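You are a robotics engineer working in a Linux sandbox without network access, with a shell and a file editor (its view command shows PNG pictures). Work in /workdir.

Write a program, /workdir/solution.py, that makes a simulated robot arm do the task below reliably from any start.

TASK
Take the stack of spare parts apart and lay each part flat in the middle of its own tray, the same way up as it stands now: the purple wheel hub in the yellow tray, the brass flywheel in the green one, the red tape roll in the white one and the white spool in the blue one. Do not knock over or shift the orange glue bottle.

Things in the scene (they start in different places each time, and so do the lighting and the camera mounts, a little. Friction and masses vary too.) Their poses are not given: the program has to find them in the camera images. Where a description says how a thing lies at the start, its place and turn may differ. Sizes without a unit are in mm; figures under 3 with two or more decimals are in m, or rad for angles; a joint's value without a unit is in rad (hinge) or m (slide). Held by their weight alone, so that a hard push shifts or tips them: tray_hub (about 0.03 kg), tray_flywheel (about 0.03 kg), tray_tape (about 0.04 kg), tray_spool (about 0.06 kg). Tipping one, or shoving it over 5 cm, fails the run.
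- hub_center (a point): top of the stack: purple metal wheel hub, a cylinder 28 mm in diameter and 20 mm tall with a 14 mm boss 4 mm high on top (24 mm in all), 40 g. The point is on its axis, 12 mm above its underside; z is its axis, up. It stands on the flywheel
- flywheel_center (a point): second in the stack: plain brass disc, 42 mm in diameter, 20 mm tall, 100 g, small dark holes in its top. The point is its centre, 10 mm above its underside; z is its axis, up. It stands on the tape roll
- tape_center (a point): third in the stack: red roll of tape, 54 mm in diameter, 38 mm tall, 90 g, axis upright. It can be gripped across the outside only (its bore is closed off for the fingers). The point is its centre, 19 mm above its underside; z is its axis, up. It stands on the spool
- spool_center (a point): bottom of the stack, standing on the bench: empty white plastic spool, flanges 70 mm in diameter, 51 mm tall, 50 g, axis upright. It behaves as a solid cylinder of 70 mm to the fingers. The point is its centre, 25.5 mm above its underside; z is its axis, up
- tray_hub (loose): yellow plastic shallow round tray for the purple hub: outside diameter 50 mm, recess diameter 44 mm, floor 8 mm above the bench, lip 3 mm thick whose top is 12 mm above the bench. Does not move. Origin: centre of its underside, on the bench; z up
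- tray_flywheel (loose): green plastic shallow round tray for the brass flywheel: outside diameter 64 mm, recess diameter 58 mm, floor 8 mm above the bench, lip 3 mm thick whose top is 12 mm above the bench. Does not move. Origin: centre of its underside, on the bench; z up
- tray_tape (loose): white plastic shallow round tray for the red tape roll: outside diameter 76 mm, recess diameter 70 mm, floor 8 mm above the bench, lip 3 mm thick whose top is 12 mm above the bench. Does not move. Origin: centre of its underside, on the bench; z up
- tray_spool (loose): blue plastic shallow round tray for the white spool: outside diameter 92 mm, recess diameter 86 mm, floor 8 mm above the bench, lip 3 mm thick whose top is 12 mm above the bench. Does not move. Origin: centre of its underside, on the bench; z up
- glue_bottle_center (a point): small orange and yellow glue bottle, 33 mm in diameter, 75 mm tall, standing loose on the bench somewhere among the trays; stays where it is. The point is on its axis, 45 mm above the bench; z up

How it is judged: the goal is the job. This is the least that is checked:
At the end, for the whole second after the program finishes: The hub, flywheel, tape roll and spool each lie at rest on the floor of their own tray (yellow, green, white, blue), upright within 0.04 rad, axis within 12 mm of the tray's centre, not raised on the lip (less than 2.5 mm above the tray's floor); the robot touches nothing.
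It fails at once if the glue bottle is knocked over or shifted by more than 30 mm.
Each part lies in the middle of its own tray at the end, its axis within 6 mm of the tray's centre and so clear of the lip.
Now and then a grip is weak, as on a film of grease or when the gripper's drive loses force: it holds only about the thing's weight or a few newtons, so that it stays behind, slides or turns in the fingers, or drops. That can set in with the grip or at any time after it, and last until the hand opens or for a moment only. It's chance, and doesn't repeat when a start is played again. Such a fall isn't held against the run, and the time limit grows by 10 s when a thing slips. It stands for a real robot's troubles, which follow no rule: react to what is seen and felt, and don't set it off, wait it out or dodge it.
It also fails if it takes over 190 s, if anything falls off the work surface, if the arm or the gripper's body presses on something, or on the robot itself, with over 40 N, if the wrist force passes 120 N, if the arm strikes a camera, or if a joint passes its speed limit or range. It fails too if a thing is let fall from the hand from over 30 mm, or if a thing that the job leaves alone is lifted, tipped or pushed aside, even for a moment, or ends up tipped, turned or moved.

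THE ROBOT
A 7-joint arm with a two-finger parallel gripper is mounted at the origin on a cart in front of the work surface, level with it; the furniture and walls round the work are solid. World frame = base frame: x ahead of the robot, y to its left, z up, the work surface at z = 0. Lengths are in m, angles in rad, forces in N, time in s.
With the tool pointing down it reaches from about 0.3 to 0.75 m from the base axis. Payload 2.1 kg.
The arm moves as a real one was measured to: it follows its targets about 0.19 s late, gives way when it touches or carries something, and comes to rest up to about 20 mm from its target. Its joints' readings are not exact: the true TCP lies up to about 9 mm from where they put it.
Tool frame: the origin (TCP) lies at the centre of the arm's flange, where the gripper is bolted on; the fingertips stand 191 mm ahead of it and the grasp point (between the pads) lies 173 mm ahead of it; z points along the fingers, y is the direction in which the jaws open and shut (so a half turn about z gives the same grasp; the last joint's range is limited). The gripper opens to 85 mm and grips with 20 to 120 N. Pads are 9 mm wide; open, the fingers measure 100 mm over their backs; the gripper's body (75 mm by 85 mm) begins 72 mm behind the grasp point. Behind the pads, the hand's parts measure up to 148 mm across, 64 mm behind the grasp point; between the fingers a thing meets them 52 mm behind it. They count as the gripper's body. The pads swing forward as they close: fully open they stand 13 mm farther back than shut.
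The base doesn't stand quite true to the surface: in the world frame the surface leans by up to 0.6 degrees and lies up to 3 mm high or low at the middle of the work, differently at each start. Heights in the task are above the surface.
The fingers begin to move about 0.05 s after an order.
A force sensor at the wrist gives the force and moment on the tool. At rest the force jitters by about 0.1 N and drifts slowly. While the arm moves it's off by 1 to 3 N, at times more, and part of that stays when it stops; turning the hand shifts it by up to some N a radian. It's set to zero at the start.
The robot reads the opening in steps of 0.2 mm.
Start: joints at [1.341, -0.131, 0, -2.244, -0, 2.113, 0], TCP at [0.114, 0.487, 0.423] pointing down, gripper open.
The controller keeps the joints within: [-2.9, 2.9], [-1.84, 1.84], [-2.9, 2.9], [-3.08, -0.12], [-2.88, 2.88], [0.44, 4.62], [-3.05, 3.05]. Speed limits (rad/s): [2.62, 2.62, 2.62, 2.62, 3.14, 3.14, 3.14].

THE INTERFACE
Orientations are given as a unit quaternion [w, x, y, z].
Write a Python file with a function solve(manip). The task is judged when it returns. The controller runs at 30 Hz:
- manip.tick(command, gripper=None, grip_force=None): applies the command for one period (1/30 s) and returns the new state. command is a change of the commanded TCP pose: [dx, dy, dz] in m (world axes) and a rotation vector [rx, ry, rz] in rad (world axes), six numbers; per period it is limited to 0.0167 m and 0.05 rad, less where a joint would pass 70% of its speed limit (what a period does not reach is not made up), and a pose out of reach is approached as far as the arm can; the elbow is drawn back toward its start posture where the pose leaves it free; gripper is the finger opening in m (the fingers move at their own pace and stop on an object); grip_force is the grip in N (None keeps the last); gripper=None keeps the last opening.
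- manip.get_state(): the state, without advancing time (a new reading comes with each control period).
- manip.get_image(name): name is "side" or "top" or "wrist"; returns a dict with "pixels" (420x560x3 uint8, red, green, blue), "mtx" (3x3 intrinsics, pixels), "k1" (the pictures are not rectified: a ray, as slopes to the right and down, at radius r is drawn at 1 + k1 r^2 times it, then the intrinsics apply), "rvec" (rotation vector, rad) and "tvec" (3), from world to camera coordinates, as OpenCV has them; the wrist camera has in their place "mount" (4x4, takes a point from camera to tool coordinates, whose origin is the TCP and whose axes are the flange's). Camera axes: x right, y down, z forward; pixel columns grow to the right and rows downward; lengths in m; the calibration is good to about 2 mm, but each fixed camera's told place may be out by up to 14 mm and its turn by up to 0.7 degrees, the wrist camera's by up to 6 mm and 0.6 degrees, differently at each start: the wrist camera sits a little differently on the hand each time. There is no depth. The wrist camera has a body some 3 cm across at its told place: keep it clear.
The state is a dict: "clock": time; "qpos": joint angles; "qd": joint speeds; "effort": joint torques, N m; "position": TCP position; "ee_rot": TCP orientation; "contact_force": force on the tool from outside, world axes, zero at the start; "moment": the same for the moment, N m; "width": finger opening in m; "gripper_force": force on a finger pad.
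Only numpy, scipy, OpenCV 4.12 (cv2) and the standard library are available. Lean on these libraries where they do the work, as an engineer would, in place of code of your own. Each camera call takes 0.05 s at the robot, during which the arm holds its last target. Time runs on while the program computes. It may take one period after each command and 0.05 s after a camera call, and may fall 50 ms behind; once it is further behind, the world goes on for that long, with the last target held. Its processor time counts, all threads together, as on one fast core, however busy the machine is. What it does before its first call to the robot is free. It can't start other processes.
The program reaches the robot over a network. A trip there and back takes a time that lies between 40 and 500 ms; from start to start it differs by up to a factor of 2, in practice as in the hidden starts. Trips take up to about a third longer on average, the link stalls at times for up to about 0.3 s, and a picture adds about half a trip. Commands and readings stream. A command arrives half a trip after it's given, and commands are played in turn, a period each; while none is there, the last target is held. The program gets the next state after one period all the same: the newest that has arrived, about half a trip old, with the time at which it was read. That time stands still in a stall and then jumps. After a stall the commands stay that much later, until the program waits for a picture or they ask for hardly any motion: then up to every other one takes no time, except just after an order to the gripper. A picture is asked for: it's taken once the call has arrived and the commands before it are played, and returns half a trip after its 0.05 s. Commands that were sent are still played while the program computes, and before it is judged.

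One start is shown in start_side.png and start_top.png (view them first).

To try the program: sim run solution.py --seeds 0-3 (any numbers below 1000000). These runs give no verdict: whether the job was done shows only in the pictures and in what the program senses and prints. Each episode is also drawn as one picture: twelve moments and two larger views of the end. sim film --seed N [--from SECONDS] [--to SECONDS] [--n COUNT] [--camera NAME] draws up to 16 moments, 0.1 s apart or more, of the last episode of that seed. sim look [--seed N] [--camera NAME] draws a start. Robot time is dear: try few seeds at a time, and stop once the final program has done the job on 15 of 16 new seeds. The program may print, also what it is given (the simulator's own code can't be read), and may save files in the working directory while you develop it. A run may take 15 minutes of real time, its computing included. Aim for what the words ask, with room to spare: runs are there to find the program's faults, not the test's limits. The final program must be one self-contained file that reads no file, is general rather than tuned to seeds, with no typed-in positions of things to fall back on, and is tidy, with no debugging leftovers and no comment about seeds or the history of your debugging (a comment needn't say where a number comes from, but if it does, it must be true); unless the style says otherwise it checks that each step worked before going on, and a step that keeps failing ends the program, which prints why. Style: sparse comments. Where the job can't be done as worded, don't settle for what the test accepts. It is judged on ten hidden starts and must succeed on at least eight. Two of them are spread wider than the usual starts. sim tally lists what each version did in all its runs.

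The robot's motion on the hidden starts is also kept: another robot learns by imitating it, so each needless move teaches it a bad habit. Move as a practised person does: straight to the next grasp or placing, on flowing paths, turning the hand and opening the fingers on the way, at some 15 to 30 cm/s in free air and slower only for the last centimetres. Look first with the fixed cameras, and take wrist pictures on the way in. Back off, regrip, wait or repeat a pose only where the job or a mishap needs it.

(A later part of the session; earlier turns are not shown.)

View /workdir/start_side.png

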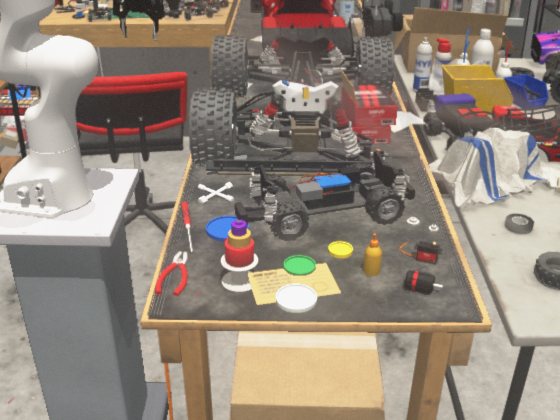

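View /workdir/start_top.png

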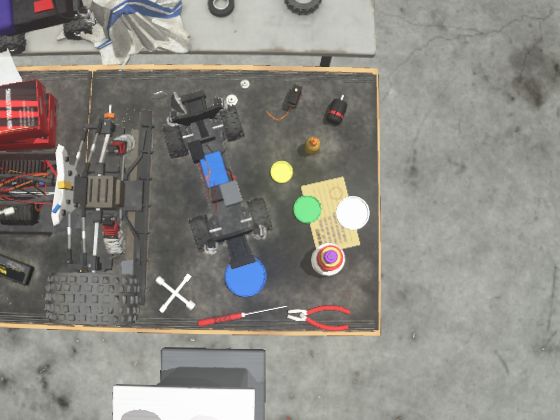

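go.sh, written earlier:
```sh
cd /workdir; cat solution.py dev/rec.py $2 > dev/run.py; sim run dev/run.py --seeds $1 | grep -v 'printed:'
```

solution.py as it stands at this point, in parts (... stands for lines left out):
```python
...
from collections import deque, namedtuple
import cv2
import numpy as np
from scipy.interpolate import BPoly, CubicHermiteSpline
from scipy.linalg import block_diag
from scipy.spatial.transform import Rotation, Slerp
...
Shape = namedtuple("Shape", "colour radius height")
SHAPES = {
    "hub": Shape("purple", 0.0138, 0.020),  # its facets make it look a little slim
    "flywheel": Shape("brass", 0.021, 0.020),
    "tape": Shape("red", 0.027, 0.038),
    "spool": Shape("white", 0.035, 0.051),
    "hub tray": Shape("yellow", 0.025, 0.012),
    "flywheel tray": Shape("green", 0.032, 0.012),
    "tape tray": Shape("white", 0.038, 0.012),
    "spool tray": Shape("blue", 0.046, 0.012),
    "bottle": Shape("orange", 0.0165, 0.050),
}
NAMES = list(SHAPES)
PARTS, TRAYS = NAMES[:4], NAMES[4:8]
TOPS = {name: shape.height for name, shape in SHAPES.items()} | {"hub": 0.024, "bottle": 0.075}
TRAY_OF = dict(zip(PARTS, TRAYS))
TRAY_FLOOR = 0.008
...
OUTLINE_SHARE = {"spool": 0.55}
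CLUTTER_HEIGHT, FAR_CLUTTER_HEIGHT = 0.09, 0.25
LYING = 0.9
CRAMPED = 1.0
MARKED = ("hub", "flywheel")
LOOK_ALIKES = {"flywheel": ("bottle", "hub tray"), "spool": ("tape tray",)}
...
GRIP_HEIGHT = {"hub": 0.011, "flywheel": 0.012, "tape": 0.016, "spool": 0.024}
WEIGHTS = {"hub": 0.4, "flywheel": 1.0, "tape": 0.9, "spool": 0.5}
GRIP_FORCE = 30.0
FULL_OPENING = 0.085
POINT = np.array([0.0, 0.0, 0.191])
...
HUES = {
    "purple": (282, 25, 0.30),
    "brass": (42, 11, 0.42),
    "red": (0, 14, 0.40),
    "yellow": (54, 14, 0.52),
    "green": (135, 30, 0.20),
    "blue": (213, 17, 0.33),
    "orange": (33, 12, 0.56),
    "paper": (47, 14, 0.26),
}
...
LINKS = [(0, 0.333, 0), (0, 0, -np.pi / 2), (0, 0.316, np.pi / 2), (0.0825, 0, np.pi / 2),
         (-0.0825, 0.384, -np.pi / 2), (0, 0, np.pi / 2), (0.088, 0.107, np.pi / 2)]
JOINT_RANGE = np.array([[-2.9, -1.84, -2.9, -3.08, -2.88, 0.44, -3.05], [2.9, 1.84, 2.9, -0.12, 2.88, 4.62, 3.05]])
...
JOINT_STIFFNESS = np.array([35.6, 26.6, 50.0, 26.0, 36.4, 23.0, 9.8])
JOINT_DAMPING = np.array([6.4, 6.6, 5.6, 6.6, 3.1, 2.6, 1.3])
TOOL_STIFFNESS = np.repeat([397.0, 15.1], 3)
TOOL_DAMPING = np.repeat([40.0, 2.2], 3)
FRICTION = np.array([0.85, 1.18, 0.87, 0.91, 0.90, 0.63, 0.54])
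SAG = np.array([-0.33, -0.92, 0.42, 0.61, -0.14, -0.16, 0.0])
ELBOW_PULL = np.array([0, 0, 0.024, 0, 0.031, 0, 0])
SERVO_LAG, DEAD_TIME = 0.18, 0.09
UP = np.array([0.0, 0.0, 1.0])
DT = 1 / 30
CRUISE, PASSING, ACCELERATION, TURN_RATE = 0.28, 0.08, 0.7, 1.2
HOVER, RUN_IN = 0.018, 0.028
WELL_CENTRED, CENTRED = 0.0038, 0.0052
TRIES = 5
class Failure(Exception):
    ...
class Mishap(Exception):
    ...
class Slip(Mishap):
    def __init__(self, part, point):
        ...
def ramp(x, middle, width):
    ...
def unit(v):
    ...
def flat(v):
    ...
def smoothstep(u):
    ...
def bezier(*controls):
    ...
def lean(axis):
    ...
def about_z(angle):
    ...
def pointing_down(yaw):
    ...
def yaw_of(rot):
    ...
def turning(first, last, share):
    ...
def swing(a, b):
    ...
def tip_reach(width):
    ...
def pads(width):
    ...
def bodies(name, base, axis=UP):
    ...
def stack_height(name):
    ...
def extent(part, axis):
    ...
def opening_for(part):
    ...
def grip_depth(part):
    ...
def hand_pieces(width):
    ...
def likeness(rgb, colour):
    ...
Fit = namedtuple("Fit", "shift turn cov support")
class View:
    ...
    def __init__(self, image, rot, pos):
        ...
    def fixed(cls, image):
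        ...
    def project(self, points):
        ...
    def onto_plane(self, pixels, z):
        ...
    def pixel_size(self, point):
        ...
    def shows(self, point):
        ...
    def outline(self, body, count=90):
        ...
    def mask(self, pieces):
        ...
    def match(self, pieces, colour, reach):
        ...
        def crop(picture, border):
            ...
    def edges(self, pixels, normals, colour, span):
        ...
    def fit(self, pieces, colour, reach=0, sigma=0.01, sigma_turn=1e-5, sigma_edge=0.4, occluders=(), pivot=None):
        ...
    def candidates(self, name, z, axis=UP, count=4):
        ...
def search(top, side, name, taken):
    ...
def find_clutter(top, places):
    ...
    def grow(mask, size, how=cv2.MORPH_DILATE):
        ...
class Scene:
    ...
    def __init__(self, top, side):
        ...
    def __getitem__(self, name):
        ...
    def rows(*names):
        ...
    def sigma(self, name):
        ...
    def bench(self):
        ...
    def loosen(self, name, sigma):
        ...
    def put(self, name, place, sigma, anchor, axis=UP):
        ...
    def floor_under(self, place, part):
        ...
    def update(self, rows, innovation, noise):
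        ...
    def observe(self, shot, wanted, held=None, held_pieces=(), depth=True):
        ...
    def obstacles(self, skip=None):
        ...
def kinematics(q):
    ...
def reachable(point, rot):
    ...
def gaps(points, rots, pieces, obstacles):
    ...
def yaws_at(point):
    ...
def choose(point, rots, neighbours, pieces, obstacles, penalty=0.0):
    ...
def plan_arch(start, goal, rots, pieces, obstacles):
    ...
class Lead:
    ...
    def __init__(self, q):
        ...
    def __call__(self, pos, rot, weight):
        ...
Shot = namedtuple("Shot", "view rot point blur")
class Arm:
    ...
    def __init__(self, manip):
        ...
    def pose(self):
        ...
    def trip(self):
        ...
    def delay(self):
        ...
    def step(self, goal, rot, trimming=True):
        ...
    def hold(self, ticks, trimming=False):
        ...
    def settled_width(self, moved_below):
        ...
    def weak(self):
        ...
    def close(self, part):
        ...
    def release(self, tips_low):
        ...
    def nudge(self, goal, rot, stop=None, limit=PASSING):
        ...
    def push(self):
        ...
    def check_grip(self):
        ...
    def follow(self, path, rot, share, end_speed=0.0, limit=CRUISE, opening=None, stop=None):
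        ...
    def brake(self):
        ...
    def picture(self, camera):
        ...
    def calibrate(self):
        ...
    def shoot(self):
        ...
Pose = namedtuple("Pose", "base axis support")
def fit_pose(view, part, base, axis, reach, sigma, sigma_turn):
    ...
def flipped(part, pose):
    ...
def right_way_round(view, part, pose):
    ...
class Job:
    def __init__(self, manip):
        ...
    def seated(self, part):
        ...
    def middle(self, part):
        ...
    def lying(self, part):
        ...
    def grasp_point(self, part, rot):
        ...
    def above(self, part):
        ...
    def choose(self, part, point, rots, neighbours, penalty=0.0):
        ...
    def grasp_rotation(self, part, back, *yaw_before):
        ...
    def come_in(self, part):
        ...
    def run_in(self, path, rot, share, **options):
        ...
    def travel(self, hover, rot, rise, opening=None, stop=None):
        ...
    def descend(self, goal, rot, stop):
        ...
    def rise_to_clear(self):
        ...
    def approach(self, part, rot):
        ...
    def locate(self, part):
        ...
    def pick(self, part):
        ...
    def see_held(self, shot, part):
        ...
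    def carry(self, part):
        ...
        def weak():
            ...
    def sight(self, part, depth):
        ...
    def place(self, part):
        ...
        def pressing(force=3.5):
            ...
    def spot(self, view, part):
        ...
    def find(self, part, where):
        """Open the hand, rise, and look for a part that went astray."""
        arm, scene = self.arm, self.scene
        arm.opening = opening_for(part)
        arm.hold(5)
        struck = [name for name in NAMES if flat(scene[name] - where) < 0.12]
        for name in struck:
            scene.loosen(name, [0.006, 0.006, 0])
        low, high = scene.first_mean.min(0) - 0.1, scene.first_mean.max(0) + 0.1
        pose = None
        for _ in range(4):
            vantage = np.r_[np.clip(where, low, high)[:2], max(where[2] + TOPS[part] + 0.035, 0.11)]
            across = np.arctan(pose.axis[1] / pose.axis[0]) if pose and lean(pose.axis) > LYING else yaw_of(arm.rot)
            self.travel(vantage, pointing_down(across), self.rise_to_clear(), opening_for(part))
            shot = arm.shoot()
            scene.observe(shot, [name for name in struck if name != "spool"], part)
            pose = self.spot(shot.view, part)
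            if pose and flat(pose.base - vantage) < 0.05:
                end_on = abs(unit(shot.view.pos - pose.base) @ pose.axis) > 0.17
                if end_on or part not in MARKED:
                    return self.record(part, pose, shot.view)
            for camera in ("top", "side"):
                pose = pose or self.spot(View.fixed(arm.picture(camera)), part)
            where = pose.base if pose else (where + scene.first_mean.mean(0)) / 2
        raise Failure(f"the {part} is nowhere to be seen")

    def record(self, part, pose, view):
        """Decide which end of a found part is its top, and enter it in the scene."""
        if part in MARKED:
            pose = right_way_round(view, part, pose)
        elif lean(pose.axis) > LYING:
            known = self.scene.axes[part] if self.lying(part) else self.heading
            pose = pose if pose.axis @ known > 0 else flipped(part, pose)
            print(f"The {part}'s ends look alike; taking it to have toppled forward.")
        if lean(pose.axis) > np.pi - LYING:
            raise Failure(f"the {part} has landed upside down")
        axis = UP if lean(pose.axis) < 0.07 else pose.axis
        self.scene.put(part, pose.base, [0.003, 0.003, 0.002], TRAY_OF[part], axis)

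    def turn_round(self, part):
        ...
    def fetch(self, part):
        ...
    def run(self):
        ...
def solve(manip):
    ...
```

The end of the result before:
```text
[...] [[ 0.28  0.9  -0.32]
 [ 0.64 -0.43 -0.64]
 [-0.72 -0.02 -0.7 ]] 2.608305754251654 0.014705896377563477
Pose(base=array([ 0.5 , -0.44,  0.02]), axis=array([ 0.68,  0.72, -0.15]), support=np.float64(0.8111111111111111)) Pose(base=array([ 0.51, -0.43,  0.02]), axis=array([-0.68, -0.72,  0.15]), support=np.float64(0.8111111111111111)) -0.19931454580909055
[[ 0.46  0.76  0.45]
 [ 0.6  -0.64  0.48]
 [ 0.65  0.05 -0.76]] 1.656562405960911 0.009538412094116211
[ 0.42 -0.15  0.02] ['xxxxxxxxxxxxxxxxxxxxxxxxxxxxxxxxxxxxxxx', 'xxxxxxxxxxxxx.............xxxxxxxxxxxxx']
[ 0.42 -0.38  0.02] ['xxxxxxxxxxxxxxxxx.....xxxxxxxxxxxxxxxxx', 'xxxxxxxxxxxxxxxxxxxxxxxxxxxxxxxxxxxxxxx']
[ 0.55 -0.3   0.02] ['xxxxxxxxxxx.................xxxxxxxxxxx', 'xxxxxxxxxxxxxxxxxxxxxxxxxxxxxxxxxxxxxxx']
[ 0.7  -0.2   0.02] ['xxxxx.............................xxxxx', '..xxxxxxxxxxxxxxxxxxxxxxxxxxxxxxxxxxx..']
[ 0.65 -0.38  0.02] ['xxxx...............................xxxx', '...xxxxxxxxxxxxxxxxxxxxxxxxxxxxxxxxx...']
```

```bash
cd /workdir; python3 - <<'E'
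import pickle,sys,numpy as np,time,cv2
from solution import *
T=[]
for key in ['2086444','2110951']:
    L=pickle.load(open(f'data/r_{key}.pkl','rb'));j=len(L['pics'])-1;f=[x for x in L['fits'] if x[0]==j][0];r=Rotation.from_rotvec(f[1]).inv();v=View(L['pics'][j][1],r,-r.apply(f[2]))
    job=Job.__new__(Job);job.scene=Scene(View.fixed(L['pics'][1][1]),View.fixed(L['pics'][2][1]));job.scene.mean=L['obs'][-1][2].copy()
    q=right_way_round(v,'hub',job.spot(v,'hub'));I=cv2.resize(L['pics'][j][1]['pixels'][...,::-1],None,fx=7,fy=7,interpolation=0)
    a,b=((v.project(np.array([q.base,q.base+q.axis*.024]))+.5)*7).astype(int);cv2.circle(I,tuple(a),3,(0,0,255),-1);cv2.circle(I,tuple(b),3,(0,255,0),-1)
    for p in v.project(v.outline(bodies('hub',q.base,q.axis)[0])[0]): cv2.circle(I,tuple(((p+.5)*7).astype(int)),1,(0,255,255),-1)
    T.append((255*(I[a[1]-250:a[1]+250,a[0]-250:a[0]+250]/255)**.6).astype('u1'))
cv2.imwrite('m.png',np.hstack(T))
E
```

View /workdir/m.png

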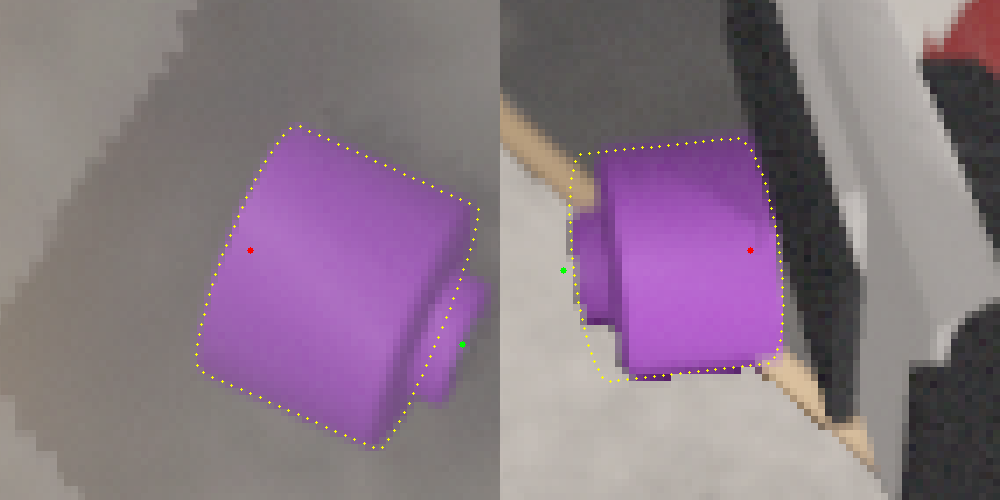

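```bash
cd /workdir; python3 - <<'E'
s=open('solution.py').read()
def rep(a,b,n=1):
    global s
    assert s.count(a)>=1,a
    s=s.replace(a,b)
def between(a,b,new):
    global s
    i=s.index(a);j=s.index(b,i);s=s[:i]+new+s[j:]
between("        pose = None\n        for _ in range(4)","    def record(",'''        yaw = yaw_of(arm.rot)
        for _ in range(4):
            spot = np.clip(where, low, high)
            tallest = max([0.08] + [self.above(name)[2] - HOVER for name in PARTS if flat(scene[name] - spot) < 0.09])
            self.travel(np.r_[spot[:2], tallest + 0.035], pointing_down(yaw), self.rise_to_clear(), opening_for(part))
            shot = arm.shoot()
            scene.observe(shot, [name for name in struck if name != "spool"], part)
            pose = self.spot(shot.view, part)
            if not pose:
                for camera in ("top", "side"):
                    pose = pose or self.spot(View.fixed(arm.picture(camera)), part)
                where = pose.base if pose else (where + scene.first_mean.mean(0)) / 2
            elif part in MARKED and abs(unit(shot.view.pos - pose.base) @ pose.axis) < 0.35:
                # Seen from the side: stand back along its axis, to see an end face.
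                yaw = np.arctan(pose.axis[1] / pose.axis[0])
                where = pose.base - about_z(yaw).apply([0.07, 0, 0])
            else:
                return self.record(part, pose, shot.view)
        raise Failure(f"the {part} can't be made out")

''')
rep("            spot = np.clip(where, low, high)","            over = np.clip(where, low, high)");rep("flat(scene[name] - spot)","flat(scene[name] - over)");rep("np.r_[spot[:2], tallest","np.r_[over[:2], tallest")
open('solution.py','w').write(s)
E
echo 'DROP_PARTS=["hub"]; DROP_WHEN=(10,42); DROP_TICKS=6' | cat dev/drop.py - > dev/d1.py; bash dev/go.sh 9 dev/d1.py;  bash dev/go.sh 11-13 dev/d1.py
```

```text
seed 9: ran (16.15 s, 0.57 s of it while the program computed)
  peaks (forces smoothed over 0.04 s; joint_speed as a share of its limit): {'wrist_N': 12.02, 'joint_speed': 0.45}
      [inject] hub 8.51 [ 0.633 -0.177  0.083]
    At 9.6 s the hub slipped in the fingers.
    Stopped: there is no room to stand the hub up.
    log 2086444
seed 9 drawn, picture: /workdir/pics/film_31_9.png
1 run
seed 11: ran (12.88 s, 0.67 s of it while the program computed)
  peaks (forces smoothed over 0.04 s; joint_speed as a share of its limit): {'wrist_N': 4.06, 'joint_speed': 0.38}
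      [inject] hub 7.59 [ 0.411 -0.383  0.097]
    At 8.4 s the hub slipped in the fingers.
    Stopped: the hub has landed upside down.
    log 2110951
seed 12: ran (23.08 s, 0.99 s of it while the program computed)
  peaks (forces smoothed over 0.04 s; joint_speed as a share of its limit): {'wrist_N': 8.11, 'joint_speed': 0.4}
      [inject] hub 7.88 [ 0.446 -0.185  0.062]
    The hub has moved in the fingers.
    At 9.0 s the hub slipped in the fingers.
    Stopped: there is no room to stand the hub up.
    log 2179538
seed 13: ran (35.96 s, 0.36 s of it while the program computed)
  peaks (forces smoothed over 0.04 s; joint_speed as a share of its limit): {'wrist_N': 13.24, 'joint_speed': 0.41}
      [inject] hub 7.92 [ 0.456 -0.39   0.057]
    The hub has moved in the fingers.
    At 8.9 s the hub slipped in the fingers.
    The hub stands 0.4 mm from the middle of its tray.
    The flywheel stands 0.4 mm from the middle of its tray.
    The tape stands 3.0 mm from the middle of its tray.
    The spool stands 0.8 mm from the middle of its tray.
    All four parts are in their trays.
    log 2180720
seed 11 drawn, picture: /workdir/pics/film_34_11.png
seed 12 drawn, picture: /workdir/pics/film_34_12.png
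seed 13 drawn, picture: /workdir/pics/film_34_13.png
3 run
```

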